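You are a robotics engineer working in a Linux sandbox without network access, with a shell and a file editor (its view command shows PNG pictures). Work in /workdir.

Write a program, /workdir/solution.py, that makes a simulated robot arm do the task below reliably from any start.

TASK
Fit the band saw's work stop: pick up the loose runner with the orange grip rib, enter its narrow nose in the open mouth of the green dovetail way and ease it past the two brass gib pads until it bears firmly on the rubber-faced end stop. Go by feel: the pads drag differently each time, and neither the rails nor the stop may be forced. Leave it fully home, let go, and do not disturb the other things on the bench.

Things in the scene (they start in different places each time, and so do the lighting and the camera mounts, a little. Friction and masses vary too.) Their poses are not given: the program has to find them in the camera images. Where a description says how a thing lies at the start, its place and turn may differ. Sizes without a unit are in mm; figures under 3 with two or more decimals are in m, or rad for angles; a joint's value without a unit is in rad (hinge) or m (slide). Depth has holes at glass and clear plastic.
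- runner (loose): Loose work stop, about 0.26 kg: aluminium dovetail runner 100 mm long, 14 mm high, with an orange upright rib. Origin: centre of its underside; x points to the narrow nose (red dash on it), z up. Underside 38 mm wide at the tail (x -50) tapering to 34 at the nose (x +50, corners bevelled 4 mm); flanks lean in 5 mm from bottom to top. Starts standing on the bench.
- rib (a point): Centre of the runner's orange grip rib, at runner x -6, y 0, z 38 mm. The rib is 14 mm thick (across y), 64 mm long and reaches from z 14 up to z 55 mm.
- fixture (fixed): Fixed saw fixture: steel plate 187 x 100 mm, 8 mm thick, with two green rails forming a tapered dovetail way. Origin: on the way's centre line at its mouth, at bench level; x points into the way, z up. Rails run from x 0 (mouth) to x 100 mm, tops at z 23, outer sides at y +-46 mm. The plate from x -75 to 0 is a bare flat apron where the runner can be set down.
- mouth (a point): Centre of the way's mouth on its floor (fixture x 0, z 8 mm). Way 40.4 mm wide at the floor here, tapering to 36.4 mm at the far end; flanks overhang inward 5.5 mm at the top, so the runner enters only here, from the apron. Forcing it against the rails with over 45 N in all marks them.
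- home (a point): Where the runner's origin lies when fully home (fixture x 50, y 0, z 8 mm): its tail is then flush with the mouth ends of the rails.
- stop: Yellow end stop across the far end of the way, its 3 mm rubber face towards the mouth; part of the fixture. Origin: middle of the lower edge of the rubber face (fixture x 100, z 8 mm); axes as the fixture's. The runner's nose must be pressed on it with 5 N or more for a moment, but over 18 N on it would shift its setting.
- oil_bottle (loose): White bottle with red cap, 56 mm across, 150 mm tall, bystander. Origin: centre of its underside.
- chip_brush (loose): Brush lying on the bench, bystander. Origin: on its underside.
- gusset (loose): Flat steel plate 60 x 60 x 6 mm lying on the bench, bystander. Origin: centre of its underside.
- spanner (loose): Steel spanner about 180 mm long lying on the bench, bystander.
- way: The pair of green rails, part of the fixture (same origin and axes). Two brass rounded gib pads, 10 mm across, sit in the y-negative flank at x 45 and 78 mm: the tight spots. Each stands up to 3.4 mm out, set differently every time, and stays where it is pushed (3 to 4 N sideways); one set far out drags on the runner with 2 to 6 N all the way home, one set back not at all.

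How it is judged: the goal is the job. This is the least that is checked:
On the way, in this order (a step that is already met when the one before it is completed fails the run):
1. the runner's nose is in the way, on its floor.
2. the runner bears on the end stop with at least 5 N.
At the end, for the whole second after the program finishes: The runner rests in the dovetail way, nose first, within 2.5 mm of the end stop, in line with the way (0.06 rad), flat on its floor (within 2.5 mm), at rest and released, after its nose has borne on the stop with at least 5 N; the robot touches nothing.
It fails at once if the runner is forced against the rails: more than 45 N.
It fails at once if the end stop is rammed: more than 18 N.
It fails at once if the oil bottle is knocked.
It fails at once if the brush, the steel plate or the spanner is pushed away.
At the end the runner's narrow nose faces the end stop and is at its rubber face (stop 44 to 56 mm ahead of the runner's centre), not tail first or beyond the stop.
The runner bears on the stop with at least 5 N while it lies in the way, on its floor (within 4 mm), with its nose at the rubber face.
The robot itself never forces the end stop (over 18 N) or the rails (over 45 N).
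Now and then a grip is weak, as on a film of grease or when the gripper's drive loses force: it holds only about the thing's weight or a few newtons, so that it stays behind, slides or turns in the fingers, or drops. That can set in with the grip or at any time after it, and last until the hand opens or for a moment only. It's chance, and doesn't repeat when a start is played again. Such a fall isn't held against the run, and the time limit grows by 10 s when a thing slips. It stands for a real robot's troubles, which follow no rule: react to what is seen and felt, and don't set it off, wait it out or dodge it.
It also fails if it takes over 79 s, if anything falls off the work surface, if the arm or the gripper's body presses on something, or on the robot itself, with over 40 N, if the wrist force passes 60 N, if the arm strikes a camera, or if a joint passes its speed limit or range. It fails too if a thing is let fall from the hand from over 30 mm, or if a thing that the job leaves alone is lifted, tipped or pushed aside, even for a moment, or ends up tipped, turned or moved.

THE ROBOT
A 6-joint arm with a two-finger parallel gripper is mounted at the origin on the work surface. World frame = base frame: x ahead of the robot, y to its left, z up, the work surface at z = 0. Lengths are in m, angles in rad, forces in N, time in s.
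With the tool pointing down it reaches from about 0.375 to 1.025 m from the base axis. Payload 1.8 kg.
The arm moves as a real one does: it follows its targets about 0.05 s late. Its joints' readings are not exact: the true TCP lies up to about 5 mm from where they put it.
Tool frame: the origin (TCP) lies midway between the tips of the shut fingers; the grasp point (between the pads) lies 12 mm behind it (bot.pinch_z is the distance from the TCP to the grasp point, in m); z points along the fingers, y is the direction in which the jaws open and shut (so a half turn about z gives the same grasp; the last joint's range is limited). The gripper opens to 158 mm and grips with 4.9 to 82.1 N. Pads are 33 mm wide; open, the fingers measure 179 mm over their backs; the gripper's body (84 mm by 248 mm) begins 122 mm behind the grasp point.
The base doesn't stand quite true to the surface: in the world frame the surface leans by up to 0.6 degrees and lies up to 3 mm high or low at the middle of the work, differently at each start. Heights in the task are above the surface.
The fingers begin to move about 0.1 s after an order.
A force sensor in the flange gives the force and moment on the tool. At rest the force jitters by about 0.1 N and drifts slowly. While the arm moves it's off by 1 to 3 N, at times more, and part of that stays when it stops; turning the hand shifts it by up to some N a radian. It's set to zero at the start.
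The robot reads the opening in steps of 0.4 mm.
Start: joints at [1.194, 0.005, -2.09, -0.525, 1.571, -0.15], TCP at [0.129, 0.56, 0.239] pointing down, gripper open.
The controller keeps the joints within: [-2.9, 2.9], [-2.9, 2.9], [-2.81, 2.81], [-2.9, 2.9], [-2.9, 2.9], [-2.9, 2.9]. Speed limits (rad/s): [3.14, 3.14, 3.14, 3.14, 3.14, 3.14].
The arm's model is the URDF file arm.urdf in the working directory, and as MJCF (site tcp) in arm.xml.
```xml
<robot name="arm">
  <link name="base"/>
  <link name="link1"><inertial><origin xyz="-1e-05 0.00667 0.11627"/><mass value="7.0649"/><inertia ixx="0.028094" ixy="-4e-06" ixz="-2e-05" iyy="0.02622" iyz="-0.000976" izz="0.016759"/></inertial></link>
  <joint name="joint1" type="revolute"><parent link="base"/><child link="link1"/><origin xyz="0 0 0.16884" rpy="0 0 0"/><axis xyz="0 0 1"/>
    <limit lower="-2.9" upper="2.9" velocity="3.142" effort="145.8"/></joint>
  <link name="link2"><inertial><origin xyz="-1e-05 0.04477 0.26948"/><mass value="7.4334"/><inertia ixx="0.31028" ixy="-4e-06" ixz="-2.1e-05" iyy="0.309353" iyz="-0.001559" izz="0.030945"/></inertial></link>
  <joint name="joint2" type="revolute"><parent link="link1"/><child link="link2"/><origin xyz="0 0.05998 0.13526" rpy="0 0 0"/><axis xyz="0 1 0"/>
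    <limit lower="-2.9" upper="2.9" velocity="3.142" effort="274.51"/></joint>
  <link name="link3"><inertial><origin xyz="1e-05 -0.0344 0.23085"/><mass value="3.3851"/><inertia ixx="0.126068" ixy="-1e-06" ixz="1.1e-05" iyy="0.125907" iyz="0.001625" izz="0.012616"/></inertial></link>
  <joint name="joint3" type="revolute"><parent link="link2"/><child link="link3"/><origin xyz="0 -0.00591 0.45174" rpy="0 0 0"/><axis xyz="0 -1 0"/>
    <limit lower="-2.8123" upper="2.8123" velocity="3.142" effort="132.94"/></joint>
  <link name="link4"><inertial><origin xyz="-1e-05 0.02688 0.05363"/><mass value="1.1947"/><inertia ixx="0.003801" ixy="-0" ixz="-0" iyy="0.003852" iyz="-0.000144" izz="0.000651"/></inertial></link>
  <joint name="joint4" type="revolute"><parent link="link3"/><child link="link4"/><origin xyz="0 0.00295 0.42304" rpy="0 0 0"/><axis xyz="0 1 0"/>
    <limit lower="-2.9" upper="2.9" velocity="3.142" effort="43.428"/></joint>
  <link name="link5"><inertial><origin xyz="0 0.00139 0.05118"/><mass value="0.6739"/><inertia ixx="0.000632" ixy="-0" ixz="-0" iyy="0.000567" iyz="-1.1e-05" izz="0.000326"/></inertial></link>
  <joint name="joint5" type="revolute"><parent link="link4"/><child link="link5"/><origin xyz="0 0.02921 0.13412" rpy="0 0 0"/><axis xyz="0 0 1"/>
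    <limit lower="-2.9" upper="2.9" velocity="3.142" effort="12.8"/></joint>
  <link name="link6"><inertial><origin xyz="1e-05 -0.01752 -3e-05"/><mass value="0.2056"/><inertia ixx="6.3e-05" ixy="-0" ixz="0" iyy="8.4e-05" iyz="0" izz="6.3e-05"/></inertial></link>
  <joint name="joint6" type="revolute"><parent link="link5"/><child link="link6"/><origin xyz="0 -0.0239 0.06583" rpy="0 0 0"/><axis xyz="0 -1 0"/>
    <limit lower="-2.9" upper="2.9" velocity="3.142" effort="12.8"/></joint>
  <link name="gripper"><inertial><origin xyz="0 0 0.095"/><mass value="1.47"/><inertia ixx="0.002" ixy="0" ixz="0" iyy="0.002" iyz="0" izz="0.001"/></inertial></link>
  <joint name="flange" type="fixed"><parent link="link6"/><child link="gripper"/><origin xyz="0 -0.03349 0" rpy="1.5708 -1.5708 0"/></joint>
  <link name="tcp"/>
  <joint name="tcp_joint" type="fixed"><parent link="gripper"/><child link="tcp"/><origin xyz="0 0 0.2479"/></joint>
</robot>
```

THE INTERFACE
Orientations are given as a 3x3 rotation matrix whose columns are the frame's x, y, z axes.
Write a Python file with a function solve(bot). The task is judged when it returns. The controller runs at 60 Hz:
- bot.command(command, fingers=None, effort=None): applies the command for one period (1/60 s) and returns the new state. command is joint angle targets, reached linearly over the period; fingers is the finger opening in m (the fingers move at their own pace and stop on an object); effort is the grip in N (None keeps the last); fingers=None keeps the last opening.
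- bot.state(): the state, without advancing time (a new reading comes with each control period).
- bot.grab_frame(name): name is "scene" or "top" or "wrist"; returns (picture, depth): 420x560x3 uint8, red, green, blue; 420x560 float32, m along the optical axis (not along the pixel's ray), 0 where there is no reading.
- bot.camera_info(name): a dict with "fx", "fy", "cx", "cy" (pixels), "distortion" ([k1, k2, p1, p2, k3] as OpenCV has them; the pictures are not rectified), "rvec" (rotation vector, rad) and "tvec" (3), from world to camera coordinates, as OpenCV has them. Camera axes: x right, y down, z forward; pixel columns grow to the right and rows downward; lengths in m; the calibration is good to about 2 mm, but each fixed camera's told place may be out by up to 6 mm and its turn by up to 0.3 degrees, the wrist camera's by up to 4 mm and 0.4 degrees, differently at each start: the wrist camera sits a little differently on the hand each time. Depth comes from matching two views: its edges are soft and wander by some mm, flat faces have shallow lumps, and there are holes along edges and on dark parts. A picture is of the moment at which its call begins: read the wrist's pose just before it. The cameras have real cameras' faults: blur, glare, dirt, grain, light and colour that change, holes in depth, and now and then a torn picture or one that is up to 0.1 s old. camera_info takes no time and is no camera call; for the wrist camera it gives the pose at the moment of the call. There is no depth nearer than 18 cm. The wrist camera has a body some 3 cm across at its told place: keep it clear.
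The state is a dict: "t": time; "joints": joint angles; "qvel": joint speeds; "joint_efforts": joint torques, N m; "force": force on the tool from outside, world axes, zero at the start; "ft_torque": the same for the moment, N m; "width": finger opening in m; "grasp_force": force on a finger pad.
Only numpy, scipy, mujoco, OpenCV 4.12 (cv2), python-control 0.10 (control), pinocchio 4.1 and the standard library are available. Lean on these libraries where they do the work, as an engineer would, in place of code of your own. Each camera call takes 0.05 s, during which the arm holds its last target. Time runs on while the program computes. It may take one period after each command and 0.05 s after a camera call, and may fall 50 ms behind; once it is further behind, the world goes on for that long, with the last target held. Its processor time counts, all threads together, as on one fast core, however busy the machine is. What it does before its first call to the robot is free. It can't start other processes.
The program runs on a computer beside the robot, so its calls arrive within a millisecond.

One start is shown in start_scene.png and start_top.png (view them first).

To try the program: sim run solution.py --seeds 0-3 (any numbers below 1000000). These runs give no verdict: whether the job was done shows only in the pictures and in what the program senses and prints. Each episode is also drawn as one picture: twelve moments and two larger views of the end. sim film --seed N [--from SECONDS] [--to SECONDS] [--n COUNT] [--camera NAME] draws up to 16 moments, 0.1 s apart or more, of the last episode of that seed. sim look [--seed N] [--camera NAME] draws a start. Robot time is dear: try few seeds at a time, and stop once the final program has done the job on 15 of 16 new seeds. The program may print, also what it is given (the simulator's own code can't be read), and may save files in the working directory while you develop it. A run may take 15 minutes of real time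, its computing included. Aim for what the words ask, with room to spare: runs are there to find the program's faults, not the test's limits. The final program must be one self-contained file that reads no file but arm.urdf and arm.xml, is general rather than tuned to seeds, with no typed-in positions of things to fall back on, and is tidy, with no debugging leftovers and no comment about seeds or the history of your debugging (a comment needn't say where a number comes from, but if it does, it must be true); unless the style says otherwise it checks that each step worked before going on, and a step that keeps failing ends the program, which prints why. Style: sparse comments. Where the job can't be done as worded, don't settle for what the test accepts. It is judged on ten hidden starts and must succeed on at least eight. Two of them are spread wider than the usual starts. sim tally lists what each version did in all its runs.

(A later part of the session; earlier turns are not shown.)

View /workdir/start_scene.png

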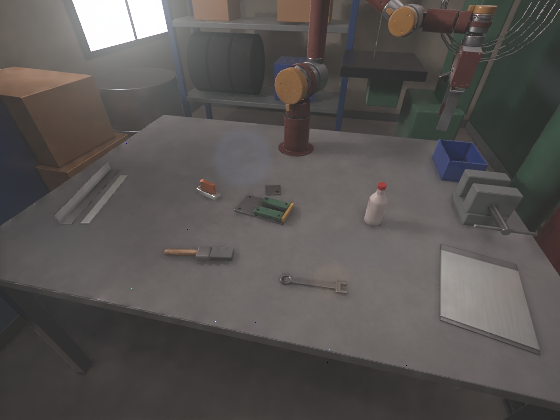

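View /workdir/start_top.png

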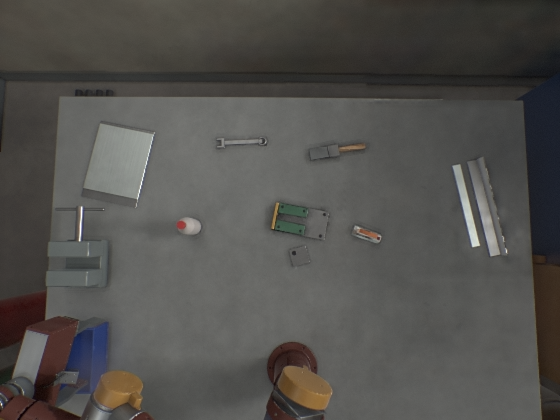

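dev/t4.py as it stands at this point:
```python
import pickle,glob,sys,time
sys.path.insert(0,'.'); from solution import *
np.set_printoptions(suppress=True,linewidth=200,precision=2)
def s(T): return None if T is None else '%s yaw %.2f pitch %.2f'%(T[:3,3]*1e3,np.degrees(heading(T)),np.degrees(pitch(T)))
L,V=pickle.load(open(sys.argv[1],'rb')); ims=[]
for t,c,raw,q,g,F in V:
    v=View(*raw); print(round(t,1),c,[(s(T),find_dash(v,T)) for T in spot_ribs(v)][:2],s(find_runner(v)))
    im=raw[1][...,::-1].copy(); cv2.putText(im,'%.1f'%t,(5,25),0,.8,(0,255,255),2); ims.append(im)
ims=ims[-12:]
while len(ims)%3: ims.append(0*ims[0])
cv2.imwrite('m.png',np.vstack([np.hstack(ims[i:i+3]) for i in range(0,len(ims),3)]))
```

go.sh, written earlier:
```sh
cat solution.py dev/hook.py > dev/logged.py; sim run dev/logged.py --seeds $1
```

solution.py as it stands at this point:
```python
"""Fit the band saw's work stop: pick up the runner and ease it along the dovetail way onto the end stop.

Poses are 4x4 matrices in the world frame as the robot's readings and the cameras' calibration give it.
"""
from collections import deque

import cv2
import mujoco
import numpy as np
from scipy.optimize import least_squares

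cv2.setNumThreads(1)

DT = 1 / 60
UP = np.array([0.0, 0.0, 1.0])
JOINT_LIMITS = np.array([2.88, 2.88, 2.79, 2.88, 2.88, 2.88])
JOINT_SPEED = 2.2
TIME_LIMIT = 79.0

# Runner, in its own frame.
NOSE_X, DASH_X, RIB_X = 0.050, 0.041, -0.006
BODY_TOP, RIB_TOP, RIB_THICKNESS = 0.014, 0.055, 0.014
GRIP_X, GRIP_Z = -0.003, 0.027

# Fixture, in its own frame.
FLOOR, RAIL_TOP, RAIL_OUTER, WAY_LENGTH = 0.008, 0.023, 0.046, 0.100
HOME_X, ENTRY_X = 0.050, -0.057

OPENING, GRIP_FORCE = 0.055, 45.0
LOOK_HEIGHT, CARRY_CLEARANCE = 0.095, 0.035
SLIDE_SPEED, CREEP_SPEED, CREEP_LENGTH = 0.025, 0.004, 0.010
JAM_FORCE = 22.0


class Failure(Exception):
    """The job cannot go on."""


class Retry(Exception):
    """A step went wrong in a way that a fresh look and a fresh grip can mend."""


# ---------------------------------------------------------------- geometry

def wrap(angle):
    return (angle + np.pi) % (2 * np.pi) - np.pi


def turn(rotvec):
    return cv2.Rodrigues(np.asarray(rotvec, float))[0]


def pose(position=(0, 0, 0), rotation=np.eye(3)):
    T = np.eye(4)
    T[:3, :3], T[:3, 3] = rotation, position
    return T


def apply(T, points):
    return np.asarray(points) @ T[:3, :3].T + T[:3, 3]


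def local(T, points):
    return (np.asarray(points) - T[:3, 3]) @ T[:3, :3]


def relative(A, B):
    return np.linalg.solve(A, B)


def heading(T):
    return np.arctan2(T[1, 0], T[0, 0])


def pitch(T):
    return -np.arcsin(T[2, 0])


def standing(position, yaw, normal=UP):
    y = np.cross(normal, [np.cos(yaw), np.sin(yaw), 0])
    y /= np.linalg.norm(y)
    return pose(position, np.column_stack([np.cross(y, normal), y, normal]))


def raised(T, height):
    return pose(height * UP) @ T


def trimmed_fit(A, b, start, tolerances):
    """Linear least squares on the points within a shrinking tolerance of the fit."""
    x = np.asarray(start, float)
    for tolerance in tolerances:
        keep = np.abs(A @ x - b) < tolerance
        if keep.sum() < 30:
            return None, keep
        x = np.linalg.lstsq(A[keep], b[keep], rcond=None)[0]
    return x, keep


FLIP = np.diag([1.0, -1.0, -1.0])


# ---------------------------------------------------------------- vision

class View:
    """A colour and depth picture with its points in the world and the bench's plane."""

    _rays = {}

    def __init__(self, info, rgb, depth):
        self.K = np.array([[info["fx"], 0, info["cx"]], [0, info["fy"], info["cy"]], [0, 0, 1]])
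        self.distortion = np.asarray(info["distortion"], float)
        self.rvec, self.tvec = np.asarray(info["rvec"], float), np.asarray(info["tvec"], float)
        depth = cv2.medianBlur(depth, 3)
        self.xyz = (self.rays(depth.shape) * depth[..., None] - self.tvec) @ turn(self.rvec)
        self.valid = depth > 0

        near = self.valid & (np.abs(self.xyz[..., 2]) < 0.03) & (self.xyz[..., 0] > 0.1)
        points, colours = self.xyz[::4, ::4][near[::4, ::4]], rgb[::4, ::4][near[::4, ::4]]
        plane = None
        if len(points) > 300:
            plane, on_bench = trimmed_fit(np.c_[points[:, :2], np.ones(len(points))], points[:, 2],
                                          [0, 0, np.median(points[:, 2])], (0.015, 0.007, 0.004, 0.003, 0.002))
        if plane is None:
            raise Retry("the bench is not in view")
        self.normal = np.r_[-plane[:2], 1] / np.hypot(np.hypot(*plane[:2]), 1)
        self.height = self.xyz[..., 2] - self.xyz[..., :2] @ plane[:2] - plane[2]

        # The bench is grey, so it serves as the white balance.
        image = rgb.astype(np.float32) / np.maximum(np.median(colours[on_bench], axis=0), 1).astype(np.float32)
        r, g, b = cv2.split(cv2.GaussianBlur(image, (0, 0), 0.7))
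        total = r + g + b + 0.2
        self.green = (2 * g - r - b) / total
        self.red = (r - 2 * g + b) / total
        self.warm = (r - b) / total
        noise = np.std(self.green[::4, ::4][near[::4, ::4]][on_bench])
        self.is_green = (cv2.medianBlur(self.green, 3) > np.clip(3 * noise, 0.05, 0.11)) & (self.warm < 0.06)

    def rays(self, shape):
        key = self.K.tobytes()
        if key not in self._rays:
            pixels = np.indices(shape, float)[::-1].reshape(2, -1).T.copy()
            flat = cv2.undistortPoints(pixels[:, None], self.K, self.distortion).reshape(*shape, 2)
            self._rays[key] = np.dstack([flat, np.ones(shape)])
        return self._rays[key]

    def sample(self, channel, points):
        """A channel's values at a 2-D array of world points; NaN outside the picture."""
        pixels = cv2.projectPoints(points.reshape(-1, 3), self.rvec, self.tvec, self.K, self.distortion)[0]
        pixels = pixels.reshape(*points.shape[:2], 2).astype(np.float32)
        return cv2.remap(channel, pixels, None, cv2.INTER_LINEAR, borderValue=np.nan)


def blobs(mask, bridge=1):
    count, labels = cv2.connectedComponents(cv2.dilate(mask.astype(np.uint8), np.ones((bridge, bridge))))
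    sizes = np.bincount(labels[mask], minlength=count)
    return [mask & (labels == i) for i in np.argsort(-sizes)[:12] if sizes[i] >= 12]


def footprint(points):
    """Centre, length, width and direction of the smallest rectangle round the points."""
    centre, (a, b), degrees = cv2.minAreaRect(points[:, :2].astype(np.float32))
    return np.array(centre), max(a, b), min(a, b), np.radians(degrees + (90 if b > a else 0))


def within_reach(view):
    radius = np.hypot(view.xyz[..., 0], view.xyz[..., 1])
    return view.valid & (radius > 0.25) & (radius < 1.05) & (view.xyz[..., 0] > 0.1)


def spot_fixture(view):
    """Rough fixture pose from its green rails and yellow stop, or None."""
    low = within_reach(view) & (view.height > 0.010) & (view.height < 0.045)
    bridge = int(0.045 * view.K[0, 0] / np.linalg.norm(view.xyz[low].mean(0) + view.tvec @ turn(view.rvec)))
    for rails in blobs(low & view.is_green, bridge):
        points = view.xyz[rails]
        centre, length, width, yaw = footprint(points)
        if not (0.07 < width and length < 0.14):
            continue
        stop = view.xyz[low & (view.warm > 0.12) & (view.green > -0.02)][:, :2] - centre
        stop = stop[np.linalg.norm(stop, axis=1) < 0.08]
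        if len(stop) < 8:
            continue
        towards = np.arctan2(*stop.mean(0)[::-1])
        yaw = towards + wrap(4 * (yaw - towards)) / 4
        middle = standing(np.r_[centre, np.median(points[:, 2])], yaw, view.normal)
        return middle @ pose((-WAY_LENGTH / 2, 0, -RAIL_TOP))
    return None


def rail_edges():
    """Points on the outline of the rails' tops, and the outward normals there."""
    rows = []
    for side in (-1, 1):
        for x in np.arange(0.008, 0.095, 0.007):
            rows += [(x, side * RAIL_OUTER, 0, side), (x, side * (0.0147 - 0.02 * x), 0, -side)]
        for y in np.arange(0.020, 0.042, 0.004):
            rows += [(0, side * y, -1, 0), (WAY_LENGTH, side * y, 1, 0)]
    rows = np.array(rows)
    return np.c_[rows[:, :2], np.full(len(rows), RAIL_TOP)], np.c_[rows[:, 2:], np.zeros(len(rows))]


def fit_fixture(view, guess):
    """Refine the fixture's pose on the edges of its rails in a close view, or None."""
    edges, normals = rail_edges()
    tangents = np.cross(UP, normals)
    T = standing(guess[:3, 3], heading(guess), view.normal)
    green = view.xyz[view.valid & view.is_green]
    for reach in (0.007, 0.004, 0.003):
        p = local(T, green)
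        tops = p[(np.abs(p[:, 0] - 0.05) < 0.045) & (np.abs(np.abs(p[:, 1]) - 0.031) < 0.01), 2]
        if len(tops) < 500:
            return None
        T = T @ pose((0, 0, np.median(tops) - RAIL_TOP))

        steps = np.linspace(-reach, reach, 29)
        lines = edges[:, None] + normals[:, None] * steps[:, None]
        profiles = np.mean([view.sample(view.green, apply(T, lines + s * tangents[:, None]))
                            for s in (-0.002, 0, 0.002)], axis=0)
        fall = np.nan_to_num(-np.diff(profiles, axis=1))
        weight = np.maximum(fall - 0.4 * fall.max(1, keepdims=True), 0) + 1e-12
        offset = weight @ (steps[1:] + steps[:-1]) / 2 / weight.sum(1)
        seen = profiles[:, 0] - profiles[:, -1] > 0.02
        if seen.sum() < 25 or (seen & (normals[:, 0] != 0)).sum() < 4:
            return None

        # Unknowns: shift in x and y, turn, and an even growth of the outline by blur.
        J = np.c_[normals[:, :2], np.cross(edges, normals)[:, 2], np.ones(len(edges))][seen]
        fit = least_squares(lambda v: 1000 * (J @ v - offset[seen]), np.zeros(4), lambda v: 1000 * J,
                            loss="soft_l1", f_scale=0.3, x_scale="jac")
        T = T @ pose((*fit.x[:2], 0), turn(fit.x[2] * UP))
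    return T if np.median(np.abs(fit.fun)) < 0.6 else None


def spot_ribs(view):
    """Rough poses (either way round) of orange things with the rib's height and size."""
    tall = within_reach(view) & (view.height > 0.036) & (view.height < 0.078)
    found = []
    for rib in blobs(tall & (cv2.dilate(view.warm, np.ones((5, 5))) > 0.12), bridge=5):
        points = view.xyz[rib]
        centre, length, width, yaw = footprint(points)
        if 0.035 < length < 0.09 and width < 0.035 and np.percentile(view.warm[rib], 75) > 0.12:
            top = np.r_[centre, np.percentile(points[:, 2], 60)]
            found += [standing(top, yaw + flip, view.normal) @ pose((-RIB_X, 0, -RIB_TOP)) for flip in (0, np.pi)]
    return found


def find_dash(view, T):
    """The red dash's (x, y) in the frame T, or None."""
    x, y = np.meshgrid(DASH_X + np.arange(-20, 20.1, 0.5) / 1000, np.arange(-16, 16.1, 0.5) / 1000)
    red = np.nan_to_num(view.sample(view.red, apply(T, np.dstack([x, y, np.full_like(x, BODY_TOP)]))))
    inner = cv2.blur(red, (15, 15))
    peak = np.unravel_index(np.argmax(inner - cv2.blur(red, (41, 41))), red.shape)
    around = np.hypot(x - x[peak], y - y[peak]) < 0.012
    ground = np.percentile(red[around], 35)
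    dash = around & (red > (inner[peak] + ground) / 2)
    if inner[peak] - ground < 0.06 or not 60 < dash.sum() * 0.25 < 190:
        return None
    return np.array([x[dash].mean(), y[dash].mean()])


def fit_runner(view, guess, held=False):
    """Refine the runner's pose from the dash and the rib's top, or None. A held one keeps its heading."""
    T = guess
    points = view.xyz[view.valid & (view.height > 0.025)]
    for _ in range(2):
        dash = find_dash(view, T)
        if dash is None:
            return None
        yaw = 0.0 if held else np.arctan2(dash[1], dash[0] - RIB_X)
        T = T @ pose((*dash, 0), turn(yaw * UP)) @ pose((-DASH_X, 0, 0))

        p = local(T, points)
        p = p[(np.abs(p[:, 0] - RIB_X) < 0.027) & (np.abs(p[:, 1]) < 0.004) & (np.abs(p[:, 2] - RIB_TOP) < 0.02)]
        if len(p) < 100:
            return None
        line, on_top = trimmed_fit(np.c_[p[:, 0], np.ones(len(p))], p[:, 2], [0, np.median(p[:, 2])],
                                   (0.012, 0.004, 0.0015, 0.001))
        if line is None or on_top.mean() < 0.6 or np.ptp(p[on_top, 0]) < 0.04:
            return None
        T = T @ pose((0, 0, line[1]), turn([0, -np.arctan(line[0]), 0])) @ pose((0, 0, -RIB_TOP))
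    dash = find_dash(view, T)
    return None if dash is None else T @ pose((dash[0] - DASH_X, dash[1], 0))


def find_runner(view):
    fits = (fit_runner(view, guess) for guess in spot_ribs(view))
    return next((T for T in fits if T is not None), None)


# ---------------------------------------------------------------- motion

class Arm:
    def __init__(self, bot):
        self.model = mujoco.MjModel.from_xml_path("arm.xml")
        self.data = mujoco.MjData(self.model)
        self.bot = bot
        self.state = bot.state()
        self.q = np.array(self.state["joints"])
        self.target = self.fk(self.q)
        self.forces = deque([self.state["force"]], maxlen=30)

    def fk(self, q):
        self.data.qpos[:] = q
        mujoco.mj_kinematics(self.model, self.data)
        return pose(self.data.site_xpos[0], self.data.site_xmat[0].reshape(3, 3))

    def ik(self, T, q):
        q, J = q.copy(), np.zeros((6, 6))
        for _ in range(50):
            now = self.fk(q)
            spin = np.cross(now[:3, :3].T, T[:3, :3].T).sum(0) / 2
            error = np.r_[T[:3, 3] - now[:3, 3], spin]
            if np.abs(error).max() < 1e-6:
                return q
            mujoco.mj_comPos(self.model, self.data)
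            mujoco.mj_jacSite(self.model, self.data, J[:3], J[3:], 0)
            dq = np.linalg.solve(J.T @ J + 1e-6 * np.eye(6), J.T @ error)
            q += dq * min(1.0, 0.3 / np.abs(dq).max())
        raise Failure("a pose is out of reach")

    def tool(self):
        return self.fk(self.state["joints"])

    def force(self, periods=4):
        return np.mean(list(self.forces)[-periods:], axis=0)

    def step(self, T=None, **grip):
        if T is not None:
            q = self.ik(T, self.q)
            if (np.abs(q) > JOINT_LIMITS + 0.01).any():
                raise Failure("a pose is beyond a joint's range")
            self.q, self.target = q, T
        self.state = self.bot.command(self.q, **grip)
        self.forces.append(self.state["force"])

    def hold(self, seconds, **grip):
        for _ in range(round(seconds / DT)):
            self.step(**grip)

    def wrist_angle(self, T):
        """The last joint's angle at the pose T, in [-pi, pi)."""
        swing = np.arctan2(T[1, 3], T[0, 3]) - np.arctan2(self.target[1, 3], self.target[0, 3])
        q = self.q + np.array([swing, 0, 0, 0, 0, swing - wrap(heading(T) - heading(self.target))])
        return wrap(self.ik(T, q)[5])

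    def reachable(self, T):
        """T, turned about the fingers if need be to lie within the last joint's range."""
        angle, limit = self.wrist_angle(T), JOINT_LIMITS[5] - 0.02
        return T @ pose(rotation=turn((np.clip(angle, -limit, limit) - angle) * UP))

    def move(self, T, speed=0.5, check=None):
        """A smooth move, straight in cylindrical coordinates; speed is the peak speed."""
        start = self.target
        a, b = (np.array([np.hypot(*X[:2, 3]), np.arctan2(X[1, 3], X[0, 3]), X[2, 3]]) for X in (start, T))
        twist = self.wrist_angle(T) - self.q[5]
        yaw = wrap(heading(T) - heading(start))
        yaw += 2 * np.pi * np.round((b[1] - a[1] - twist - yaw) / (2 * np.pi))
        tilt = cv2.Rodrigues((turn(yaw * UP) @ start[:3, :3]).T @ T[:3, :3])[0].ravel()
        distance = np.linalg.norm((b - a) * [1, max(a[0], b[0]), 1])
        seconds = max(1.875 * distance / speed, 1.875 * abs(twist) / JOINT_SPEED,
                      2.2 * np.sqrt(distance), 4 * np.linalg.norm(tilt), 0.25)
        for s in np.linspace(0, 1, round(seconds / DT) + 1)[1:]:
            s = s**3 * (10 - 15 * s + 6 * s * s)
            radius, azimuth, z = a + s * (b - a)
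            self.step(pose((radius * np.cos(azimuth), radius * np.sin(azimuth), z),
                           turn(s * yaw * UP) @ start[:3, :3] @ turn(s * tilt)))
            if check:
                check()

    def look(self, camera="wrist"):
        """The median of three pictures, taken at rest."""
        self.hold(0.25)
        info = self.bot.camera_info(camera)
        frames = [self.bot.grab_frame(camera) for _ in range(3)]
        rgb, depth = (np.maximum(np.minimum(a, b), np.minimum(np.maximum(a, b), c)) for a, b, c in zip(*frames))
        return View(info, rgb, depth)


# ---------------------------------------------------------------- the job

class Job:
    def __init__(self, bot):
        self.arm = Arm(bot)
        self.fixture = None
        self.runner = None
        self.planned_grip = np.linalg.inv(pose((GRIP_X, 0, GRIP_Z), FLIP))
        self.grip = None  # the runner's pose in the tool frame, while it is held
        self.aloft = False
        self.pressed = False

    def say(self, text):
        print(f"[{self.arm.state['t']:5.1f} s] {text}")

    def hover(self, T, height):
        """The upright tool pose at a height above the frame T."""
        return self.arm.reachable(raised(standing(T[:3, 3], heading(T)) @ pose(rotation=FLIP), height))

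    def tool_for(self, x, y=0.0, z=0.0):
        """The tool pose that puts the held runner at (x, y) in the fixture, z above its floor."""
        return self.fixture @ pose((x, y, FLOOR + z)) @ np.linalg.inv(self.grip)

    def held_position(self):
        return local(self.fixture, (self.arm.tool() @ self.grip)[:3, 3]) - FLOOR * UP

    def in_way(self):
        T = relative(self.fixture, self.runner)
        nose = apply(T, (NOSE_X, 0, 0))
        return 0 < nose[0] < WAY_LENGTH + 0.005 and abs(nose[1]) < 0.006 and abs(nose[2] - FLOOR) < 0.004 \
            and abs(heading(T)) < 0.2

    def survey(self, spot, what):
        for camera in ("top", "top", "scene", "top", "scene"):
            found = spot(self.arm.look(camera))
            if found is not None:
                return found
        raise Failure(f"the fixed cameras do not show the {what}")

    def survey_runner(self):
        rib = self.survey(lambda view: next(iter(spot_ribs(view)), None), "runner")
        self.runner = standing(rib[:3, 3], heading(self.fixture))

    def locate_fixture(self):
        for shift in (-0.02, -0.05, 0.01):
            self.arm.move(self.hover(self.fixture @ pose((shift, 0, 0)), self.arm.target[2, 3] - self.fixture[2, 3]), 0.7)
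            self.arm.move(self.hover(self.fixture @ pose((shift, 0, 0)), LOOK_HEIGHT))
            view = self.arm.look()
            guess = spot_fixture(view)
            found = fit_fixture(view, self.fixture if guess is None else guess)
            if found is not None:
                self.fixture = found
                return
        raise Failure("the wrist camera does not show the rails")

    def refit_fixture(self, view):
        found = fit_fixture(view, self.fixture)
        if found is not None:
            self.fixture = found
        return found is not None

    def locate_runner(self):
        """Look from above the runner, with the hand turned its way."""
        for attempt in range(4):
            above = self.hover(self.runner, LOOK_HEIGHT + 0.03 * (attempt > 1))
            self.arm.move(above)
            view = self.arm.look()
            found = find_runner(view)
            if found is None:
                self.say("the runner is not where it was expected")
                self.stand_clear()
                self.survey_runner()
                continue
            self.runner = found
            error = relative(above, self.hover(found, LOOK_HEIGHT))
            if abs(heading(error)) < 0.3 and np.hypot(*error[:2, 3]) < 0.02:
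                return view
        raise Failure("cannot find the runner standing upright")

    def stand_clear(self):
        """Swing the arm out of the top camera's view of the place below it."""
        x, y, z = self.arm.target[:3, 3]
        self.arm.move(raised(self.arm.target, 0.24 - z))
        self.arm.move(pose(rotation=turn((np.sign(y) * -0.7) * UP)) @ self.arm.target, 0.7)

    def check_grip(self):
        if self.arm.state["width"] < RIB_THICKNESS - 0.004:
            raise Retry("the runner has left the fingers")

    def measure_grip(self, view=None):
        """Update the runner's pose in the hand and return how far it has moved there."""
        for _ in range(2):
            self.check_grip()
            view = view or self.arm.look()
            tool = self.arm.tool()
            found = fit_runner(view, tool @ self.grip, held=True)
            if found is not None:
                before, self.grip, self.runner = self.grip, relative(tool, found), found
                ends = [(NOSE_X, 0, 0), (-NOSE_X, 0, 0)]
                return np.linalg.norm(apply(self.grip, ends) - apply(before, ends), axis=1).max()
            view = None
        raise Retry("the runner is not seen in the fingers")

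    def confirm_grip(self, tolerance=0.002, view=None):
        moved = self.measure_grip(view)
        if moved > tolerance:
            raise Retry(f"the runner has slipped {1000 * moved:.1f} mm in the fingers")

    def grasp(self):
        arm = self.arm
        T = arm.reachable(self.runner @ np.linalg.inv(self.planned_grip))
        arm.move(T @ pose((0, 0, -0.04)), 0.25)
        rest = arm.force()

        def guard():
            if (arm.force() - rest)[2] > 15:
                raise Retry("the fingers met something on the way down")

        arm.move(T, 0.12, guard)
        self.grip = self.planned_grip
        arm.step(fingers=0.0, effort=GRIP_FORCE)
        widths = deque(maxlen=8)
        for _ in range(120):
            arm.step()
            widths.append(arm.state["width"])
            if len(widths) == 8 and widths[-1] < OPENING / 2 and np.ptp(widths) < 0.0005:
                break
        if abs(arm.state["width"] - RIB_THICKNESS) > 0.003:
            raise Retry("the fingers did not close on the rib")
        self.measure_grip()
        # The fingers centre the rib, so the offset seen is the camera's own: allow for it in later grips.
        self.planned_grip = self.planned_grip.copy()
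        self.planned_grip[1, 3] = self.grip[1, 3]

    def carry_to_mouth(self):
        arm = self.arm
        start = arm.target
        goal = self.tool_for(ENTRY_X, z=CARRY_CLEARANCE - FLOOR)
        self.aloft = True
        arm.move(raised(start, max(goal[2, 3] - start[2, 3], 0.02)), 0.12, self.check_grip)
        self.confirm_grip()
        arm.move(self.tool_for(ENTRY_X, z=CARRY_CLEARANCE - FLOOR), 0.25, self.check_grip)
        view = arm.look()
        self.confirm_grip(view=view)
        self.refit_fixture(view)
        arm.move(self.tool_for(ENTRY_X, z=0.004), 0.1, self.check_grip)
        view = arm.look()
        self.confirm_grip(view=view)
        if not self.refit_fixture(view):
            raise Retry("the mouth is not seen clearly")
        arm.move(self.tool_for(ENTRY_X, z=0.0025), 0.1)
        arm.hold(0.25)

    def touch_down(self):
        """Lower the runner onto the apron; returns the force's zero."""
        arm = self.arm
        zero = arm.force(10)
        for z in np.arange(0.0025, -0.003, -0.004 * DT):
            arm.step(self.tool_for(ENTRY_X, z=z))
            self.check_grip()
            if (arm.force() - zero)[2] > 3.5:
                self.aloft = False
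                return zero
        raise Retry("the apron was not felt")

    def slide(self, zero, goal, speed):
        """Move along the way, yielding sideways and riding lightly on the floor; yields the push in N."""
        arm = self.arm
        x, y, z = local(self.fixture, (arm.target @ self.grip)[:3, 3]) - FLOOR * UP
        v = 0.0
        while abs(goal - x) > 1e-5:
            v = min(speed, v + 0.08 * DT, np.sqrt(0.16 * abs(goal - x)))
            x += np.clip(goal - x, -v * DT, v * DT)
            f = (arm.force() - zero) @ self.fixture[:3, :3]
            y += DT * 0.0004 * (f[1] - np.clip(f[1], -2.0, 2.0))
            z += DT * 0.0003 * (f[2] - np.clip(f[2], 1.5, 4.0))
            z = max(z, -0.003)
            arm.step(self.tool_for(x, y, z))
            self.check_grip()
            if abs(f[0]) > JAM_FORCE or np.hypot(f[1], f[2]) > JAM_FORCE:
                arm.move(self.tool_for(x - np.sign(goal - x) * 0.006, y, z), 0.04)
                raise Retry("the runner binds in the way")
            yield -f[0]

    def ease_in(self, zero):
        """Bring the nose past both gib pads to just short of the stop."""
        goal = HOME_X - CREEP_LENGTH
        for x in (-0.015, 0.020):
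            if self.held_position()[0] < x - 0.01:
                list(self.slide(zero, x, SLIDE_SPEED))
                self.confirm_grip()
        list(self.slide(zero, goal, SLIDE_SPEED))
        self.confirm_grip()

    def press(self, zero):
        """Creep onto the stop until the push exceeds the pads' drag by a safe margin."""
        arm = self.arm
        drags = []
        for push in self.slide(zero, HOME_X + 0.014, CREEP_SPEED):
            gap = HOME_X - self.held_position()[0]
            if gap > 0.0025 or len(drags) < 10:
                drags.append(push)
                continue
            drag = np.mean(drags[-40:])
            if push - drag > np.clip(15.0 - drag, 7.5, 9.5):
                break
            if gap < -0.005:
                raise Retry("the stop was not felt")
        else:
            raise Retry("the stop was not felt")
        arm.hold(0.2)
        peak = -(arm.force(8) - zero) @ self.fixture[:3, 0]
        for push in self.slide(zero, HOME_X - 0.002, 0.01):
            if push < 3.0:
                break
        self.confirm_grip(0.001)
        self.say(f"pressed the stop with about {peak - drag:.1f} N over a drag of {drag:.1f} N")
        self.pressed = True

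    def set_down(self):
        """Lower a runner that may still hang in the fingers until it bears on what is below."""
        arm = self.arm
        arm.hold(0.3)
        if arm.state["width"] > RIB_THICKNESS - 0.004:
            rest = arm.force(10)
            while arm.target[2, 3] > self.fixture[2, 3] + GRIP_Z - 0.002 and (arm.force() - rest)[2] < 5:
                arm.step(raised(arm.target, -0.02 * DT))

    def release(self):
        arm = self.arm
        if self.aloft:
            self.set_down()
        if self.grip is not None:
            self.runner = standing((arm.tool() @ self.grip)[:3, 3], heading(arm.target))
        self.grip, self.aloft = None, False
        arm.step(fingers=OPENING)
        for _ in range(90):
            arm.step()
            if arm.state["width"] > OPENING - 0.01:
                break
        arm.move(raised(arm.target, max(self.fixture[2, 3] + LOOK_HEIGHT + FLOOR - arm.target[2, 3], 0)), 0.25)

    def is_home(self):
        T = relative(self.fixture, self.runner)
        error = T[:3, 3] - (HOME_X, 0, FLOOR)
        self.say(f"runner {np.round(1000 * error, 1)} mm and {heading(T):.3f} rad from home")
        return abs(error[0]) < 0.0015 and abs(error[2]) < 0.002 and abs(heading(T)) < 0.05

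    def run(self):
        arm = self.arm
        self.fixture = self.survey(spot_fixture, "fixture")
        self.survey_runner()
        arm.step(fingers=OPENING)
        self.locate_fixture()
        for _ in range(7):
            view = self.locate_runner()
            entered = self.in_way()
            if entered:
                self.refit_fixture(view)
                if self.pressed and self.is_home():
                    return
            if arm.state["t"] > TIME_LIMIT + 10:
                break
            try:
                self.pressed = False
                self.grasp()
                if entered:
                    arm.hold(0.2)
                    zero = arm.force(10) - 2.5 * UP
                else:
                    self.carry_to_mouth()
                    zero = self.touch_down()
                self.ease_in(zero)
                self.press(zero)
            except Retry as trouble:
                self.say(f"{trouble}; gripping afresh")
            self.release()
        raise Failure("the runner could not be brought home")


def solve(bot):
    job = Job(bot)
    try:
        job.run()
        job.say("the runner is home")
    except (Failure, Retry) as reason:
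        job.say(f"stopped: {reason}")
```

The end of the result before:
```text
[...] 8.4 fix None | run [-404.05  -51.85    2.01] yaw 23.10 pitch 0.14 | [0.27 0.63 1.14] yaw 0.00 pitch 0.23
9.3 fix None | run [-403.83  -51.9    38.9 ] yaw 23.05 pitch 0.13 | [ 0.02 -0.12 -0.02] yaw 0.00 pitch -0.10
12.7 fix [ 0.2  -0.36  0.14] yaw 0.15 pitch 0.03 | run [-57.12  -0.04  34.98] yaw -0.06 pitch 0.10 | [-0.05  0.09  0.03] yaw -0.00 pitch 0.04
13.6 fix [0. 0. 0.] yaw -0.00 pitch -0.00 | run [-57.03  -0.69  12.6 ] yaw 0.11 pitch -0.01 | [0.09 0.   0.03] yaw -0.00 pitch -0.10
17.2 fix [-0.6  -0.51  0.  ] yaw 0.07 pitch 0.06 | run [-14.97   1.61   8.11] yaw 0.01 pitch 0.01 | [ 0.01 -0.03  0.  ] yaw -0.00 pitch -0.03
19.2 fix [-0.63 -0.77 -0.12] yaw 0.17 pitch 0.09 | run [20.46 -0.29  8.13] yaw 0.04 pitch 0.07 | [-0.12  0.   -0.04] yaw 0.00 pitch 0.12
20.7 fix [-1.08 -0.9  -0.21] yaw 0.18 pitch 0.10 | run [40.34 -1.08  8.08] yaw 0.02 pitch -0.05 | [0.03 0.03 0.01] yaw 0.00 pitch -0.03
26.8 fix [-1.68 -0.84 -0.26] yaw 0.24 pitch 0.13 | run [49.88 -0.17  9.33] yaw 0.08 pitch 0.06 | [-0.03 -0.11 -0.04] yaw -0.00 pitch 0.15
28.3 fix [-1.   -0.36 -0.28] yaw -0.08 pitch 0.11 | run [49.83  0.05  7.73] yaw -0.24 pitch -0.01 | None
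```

```bash
cd /workdir; python3 - <<'E'
s=open('solution.py').read()
def rep(a,b):
    global s
    assert s.count(a)==1,a
    s=s.replace(a,b)
def between(a,b,new):
    global s
    i=s.index(a); j=s.index(b,i); s=s[:i]+new+s[j:]
rep("TIME_LIMIT = 79.0\n","WRIST_SHORTFALL = 0.35  # closing the fingers turns the runner through what the last joint lacks\n")
rep("GRIP_X, GRIP_Z = -0.003, 0.027\n","GRIP_X, GRIP_Z = -0.003, 0.027\nWEIGHT = 2.5\n")
rep("JAM_FORCE = 22.0\n","STOP_LEAST, STOP_MOST, JAM_FORCE = 5.0, 18.0, 22.0\n")
rep("LOOK_HEIGHT, CARRY_CLEARANCE = 0.095, 0.035","LOOK_HEIGHT, LOOK_SETBACK, CARRY_CLEARANCE = 0.100, 0.050, 0.035")
rep("SLIDE_SPEED, CREEP_SPEED, CREEP_LENGTH = 0.025, 0.004, 0.010","SLIDE_SPEED, CREEP_SPEED, CREEP_LENGTH = 0.025, 0.004, 0.009")
rep("""    points = view.xyz[view.valid & (view.height > 0.025)]
""","""    points = view.xyz[view.valid & (view.height > 0.005)]
""")
rep("""    dash = find_dash(view, T)
    return None if dash is None else T @ pose((dash[0] - DASH_X, dash[1], 0))
""","""
    dash, p = find_dash(view, T), local(T, points)
    nose = p[(np.abs(p[:, 0] - DASH_X) < 0.006) & (np.abs(p[:, 1]) < 0.010), 2]
    if dash is None or len(nose) < 30 or abs(np.median(nose) - BODY_TOP) > 0.003:
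        return None
    return T @ pose((dash[0] - DASH_X, dash[1], 0))
""")
rep('''        """The last joint's angle at the pose T, in [-pi, pi)."""''','''        """The last joint's angle at the pose T, the short way round if that is nearly within its range."""''')
rep("        return wrap(self.ik(T, q)[5])\n","""        angle = self.ik(T, q)[5]
        return angle if abs(angle) < JOINT_LIMITS[5] + WRIST_SHORTFALL else wrap(angle)
""")
between("class Job:","def solve(bot)",'''class Job:
    def __init__(self, bot):
        self.arm = Arm(bot)
        self.fixture = None
        self.runner = None
        self.planned_grip = np.linalg.inv(pose((GRIP_X, 0, GRIP_Z), FLIP))
        self.grip = None  # the runner's pose in the tool frame, while it is held
        self.aloft = False
        self.zero = None  # the force reading with the runner hanging free
        self.seat = None  # where along the way the runner stood while it bore on the stop

    def say(self, text):
        print(f"[{self.arm.state['t']:5.1f} s] {text}")

    def viewpoint(self, T, height=LOOK_HEIGHT):
        """The tool pose, turned like the frame T, that puts the wrist camera above it."""
        above = self.arm.reachable(standing(T[:3, 3] + height * UP, heading(T)) @ pose(rotation=FLIP))
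        return above @ pose((-LOOK_SETBACK, 0, 0))

    def tool_for(self, position, lean=(0, 0, 0)):
        """The tool pose that puts the held runner at a position in the fixture, measured from its floor."""
        return self.fixture @ pose(position + FLOOR * UP, turn(lean)) @ np.linalg.inv(self.grip)

    def runner_for(self, tool):
        """The inverse of tool_for: the held runner's position and lean."""
        T = relative(self.fixture, tool @ self.grip)
        return T[:3, 3] - FLOOR * UP, rotvec(T[:3, :3])

    def progress(self):
        return self.runner_for(self.arm.tool())[0][0]

    def load(self, periods=4):
        """The outside force on the held runner, in the fixture's axes."""
        return (self.arm.force(periods) - self.zero) @ self.fixture[:3, :3]

    # Looking

    def survey(self, spot, what):
        for camera in ("top", "top", "scene", "top", "scene"):
            found = spot(self.arm.look(camera))
            if found is not None:
                return found
        raise Failure(f"the fixed cameras do not show the {what}")

    def survey_runner(self):
        rib = self.survey(lambda view: next(iter(spot_ribs(view)), None), "runner standing upright")
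        self.runner = standing(rib[:3, 3], heading(self.fixture))

    def locate_fixture(self):
        arm = self.arm
        arm.move(self.viewpoint(self.fixture, arm.target[2, 3] - self.fixture[2, 3]), 0.7)
        for shift in (0.025, 0.0, 0.05):
            arm.move(self.viewpoint(self.fixture @ pose((shift, 0, 0))))
            view = arm.look()
            guess = spot_fixture(view)
            if self.refit_fixture(view, self.fixture if guess is None else guess):
                return
        raise Failure("the wrist camera does not show the rails")

    def refit_fixture(self, view, guess):
        found = fit_fixture(view, guess)
        if found is not None:
            self.fixture = found
        return found is not None

    def locate_runner(self):
        """Look from above the runner, with the hand turned its way."""
        arm, misses = self.arm, 0
        for _ in range(7):
            height = LOOK_HEIGHT + 0.05 * (misses % 2)
            arm.move(self.viewpoint(self.runner, height))
            found = find_runner(arm.look())
            if found is None:
                self.say("the runner is not seen where it was expected")
                misses += 1
                if misses % 2 == 0:
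                    self.stand_clear()
                    self.survey_runner()
                continue
            self.runner = found
            error = relative(arm.target, self.viewpoint(found, height))
            if abs(heading(error)) < 0.3 and np.hypot(*error[:2, 3]) < 0.025:
                return
        raise Failure("cannot find the runner standing upright")

    def stand_clear(self):
        """Swing the arm out of the top camera's view of the place below it."""
        arm = self.arm
        y, z = arm.target[1:3, 3]
        arm.move(raised(arm.target, 0.25 - z))
        arm.move(pose(rotation=turn(-np.copysign(0.7, y) * UP)) @ arm.target, 0.7)

    def is_entered(self):
        """Whether the runner lies on the floor with its nose in the way or right at the mouth."""
        T = relative(self.fixture, self.runner)
        x, y, z = apply(T, (NOSE_X, 0, 0))
        return -0.012 < x < WAY_LENGTH + 0.005 and abs(y) < 0.005 and abs(z - FLOOR) < 0.003 \\
            and abs(heading(T)) < 0.2

    def is_home(self):
        if self.seat is None:
            return False
        T = relative(self.fixture, self.runner)
        gap, lift = self.seat - T[0, 3], T[2, 3] - FLOOR
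        self.say(f"released {1000 * gap:.1f} mm from the stop, {1000 * lift:.1f} mm off the floor, "
                 f"{heading(T):.3f} rad out of line")
        return gap < 0.0013 and abs(lift) < 0.002 and abs(heading(T)) < 0.05

    # Gripping

    def check_grip(self):
        if self.arm.state["width"] < RIB_THICKNESS - 0.004:
            raise Retry("the runner has left the fingers")

    def confirm_grip(self, tolerance=0.002):
        """Measure the runner's pose in the hand and see that it has not slipped; returns the view."""
        for _ in range(2):
            self.check_grip()
            view = self.arm.look()
            tool = self.arm.tool()
            found = fit_runner(view, tool @ self.grip, held=True)
            if found is not None:
                break
        else:
            raise Retry("the runner is not seen in the fingers")
        before, self.grip = self.grip, relative(tool, found)
        ends = [(NOSE_X, 0, 0), (-NOSE_X, 0, 0)]
        moved = np.linalg.norm(apply(self.grip, ends) - apply(before, ends), axis=1).max()
        if moved > tolerance:
            raise Retry(f"the runner has slipped {1000 * moved:.1f} mm in the fingers")
        return view

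    def grasp(self):
        arm = self.arm
        T = arm.reachable(self.runner @ np.linalg.inv(self.planned_grip))
        arm.move(T @ pose((0, 0, -0.045)), 0.25)
        rest = arm.force()

        def guard():
            if (arm.force() - rest)[2] > 15:
                raise Retry("the fingers met something on the way down")

        arm.move(T, 0.12, guard)
        arm.hold(0.1, fingers=0.0, effort=GRIP_FORCE)
        self.zero = arm.force() - WEIGHT * UP
        widths = deque(maxlen=8)
        for _ in range(120):
            arm.step()
            widths.append(arm.state["width"])
            if len(widths) == 8 and widths[-1] < OPENING / 2 and np.ptp(widths) < 0.0005:
                break
        if abs(arm.state["width"] - RIB_THICKNESS) > 0.003:
            raise Retry("the fingers did not close on the rib")
        self.grip = self.planned_grip
        self.confirm_grip(0.012)
        # The fingers centre the rib, so the offset seen is the camera's own: allow for it in later grips.
        self.planned_grip[1, 3] = self.grip[1, 3]

    def set_down(self):
        """Lower a runner that may still hang in the fingers until it bears on what is below."""
        arm = self.arm
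        arm.hold(0.3)
        rest = arm.force(10)
        while arm.state["width"] > RIB_THICKNESS - 0.004 and (arm.force() - rest)[2] < 5 \\
                and arm.target[2, 3] > self.fixture[2, 3] + GRIP_Z:
            arm.step(raised(arm.target, -0.02 * DT))

    def release(self):
        arm = self.arm
        if self.aloft:
            self.set_down()
        if self.grip is not None:
            x, y = (arm.tool() @ self.grip)[:2, 3]
            self.runner = standing((x, y, self.fixture[2, 3]), heading(arm.target))
        self.grip, self.aloft = None, False
        for _ in range(90):
            arm.step(fingers=OPENING)
            if arm.state["width"] > OPENING - 0.01:
                break
        arm.move(raised(arm.target, max(self.fixture[2, 3] + LOOK_HEIGHT - arm.target[2, 3], 0)), 0.25)

    # Fitting

    def carry_to_mouth(self):
        arm = self.arm
        high = (ENTRY_X, 0, CARRY_CLEARANCE - FLOOR)
        self.aloft = True
        arm.move(raised(arm.target, max(self.tool_for(high)[2, 3] - arm.target[2, 3], 0.02)), 0.12, self.check_grip)
        self.confirm_grip()
        arm.move(self.tool_for(high), 0.25, self.check_grip)
        self.refit_fixture(self.confirm_grip(), self.fixture)
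        arm.move(self.tool_for((ENTRY_X, 0, 0.004)), 0.1, self.check_grip)
        if not self.refit_fixture(self.confirm_grip(), self.fixture):
            raise Retry("the mouth is not seen clearly")

    def touch_down(self):
        arm = self.arm
        arm.move(self.tool_for((ENTRY_X, 0, 0.0025)), 0.1)
        arm.hold(0.25)
        self.zero = arm.force(10)
        for z in np.arange(0.0025, -0.003, -0.004 * DT):
            arm.step(self.tool_for((ENTRY_X, 0, z)))
            self.check_grip()
            if self.load()[2] > 3.0:
                self.aloft = False
                return
        raise Retry("the apron was not felt")

    def line_up(self):
        """Square up a runner that was gripped at the mouth or in the way."""
        self.arm.move(self.tool_for((self.progress(), 0, 0)), 0.02, self.check_grip)

    def slide(self, goal, speed, done=lambda: False):
        """Move the runner along the way until done() or to the goal; returns whether done() ended it.

        The arm is left springy along the way. Across it the runner is drawn to the centre line and the
        floor but gives way to force, and the wrist's give is made up for so that the nose does not dig in.
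        """
        arm = self.arm
        aim, lean = self.runner_for(arm.target)
        v = 0.0
        while abs(goal - aim[0]) > 1e-5:
            v = min(speed, v + 0.08 * DT, np.sqrt(0.16 * abs(goal - aim[0])))
            position, tilt = self.runner_for(arm.tool())
            load = self.load()
            if np.abs(load).max() > JAM_FORCE:
                arm.move(self.tool_for(position), 0.04)
                raise Retry("the runner binds in the way")
            aim[0] += np.clip(goal - aim[0], -v * DT, v * DT)
            aim[1:] += DT * (0.0008 * (load[1:] - (0, WEIGHT)) - 2.0 * position[1:])
            lean = np.clip(lean - 4.0 * DT * tilt, -0.04, 0.04)
            arm.step(self.tool_for(aim, lean))
            self.check_grip()
            if done():
                return True
        return False

    def ease_in(self):
        """Bring the nose past both gib pads to just short of the stop."""
        short = HOME_X - CREEP_LENGTH
        if self.progress() > short:
            self.slide(short - 0.02, 0.01, lambda: self.progress() < short)
        for x in (0.005, short):
            if self.progress() < x - 0.002:
                self.slide(x, SLIDE_SPEED)
            self.confirm_grip()

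    def press(self):
        """Creep onto the stop and push until the stop's share is safely between its two limits."""
        start, trail = self.progress(), []

        def drag():
            """The push that the last few millimetres of travel took."""
            x, push = np.array(trail).T
            recent = (x > max(x[-1] - 0.004, start + 0.0005)) & (x < x[-1] - 0.0007)
            return np.mean(push[recent]) if recent.sum() >= 8 else None

        def firm():
            x, push = self.progress(), -self.load(6)[0]
            trail.append((x, push))
            if x > HOME_X + 0.004:
                raise Retry("the stop is not felt where it should be")
            friction = drag()
            if friction is None:
                return push > STOP_MOST - 2
            # The stop takes at least the push less the drag, and at most the whole push.
            return push > min((friction + STOP_LEAST + STOP_MOST) / 2, friction + 10) - 0.6

        reached = self.slide(HOME_X + 0.022, CREEP_SPEED, firm)
        self.arm.hold(0.2)
        seat, push, friction = self.progress(), -self.load(8)[0], drag()
        self.slide(seat - 0.003, 0.012, lambda: -self.load()[0] < 3.5)
        if not reached or friction is None or push - friction < STOP_LEAST + 0.5 or seat < HOME_X - 0.003:
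            raise Retry("the runner did not bear properly on the stop")
        self.confirm_grip(0.001)
        self.say(f"pushed with {push:.1f} N against a drag of {friction:.1f} N, {1000 * seat:.1f} mm into the way")
        self.seat = seat

    def run(self):
        self.fixture = self.survey(spot_fixture, "fixture")
        self.survey_runner()
        self.arm.step(fingers=OPENING)
        self.locate_fixture()
        self.locate_runner()
        for _ in range(6):
            self.seat = None
            try:
                entered = self.is_entered()
                self.grasp()
                if entered:
                    self.line_up()
                else:
                    self.carry_to_mouth()
                    self.touch_down()
                self.ease_in()
                self.press()
            except Retry as trouble:
                self.say(f"{trouble}; gripping afresh")
            self.release()
            self.locate_runner()
            if self.is_home():
                return
        raise Failure("the runner could not be brought home")


''')
rep('''def pose(position''','''def rotvec(rotation):
    return Rotation.from_matrix(rotation).as_rotvec()


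def pose(position''')
rep("from scipy.optimize import least_squares\n","from scipy.optimize import least_squares\nfrom scipy.spatial.transform import Rotation\n")
rep("def turn(rotvec):\n    return cv2.Rodrigues(np.asarray(rotvec, float))[0]","def turn(vector):\n    return cv2.Rodrigues(np.asarray(vector, float))[0]")
rep("tilt = cv2.Rodrigues((turn(yaw * UP) @ start[:3, :3]).T @ T[:3, :3])[0].ravel()","tilt = rotvec((turn(yaw * UP) @ start[:3, :3]).T @ T[:3, :3])")
rep("spin = np.cross(now[:3, :3].T, T[:3, :3].T).sum(0) / 2\n            error = np.r_[T[:3, 3] - now[:3, 3], spin]","error = np.r_[T[:3, 3] - now[:3, 3], rotvec(T[:3, :3] @ now[:3, :3].T)]")
rep("        self.planned_grip[1, 3] = self.grip[1, 3]","        self.planned_grip[1, 3] = self.grip[1, 3]")
rep("        self.grip = self.planned_grip\n","        self.grip = self.planned_grip.copy()\n")
open('solution.py','w').write(s)
E
python3 dev/t4.py data/r_1756444.pkl | tail -2 | cut -c1-400; sh dev/go.sh 1,4,5,6
```

```text
14.6 wrist [('[ 402.26 -223.4    -0.56] yaw 12.12 pitch 0.51', None), ('[ 390.53 -225.92   -0.45] yaw -167.88 pitch -0.51', array([ 0.04, -0.01]))] [ 394.01 -224.75   -0.27] yaw -178.87 pitch -0.60
19.3 wrist [('[ 412.79 -222.23   -0.55] yaw 3.28 pitch 0.44', array([ 0.04, -0.  ])), ('[ 400.81 -222.91   -0.46] yaw -176.72 pitch -0.44', array([ 0.04, -0.  ]))] [ 409.99 -222.74   -0.45] yaw -1.98 pitch 0.65
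seed 1: ran (35.78 s, 0.28 s of it while the program computed)
  peaks (forces smoothed over 0.04 s; joint_speed as a share of its limit): {'wrist_N': 13.18, 'joint_speed': 0.7}
  printed:
    [ 32.7 s] pushed with 11.4 N against a drag of 1.6 N, 50.5 mm into the way
    [ 34.3 s] released -0.7 mm from the stop, -0.4 mm off the floor, -0.005 rad out of line
    [ 34.3 s] the runner is home
    data/r_1789189.pkl
seed 4: ran (24.97 s, 0.36 s of it while the program computed)
  peaks (forces smoothed over 0.04 s; joint_speed as a share of its limit): {'wrist_N': 4.67, 'joint_speed': 0.37}
  printed:
    [  6.3 s] the runner is not seen where it was expected
    [  7.2 s] the runner is not seen where it was expected
    [ 12.0 s] the runner is not seen where it was expected
    [ 12.9 s] the runner is not seen where it was expected
    [ 17.7 s] the runner is not seen where it was expected
    [ 18.6 s] the runner is not seen where it was expected
    [ 23.5 s] the runner is not seen where it was expected
    [ 23.5 s] stopped: cannot find the runner standing upright
    data/r_1788091.pkl
seed 5: ran (29.05 s, 0.12 s of it while the program computed)
  peaks (forces smoothed over 0.04 s; joint_speed as a share of its limit): {'wrist_N': 10.85, 'joint_speed': 0.68}
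  printed:
    [ 25.9 s] pushed with 9.8 N against a drag of 0.1 N, 50.3 mm into the way
    [ 27.6 s] released -0.6 mm from the stop, -0.7 mm off the floor, -0.013 rad out of line
    [ 27.6 s] the runner is home
    data/r_1788761.pkl
seed 6: ran (33.0 s)
  peaks (forces smoothed over 0.04 s; joint_speed as a share of its limit): {'wrist_N': 14.47, 'joint_speed': 0.7}
  printed:
    [ 29.9 s] pushed with 13.0 N against a drag of 3.8 N, 51.1 mm into the way
    [ 31.6 s] released -0.0 mm from the stop, -0.1 mm off the floor, -0.012 rad out of line
    [ 31.6 s] the runner is home
    data/r_1789005.pkl
seed 1 drawn, picture: /workdir/pics/film_11_1.png
seed 4 drawn, picture: /workdir/pics/film_11_4.png
seed 5 drawn, picture: /workdir/pics/film_11_5.png
seed 6 drawn, picture: /workdir/pics/film_11_6.png
4 run
```

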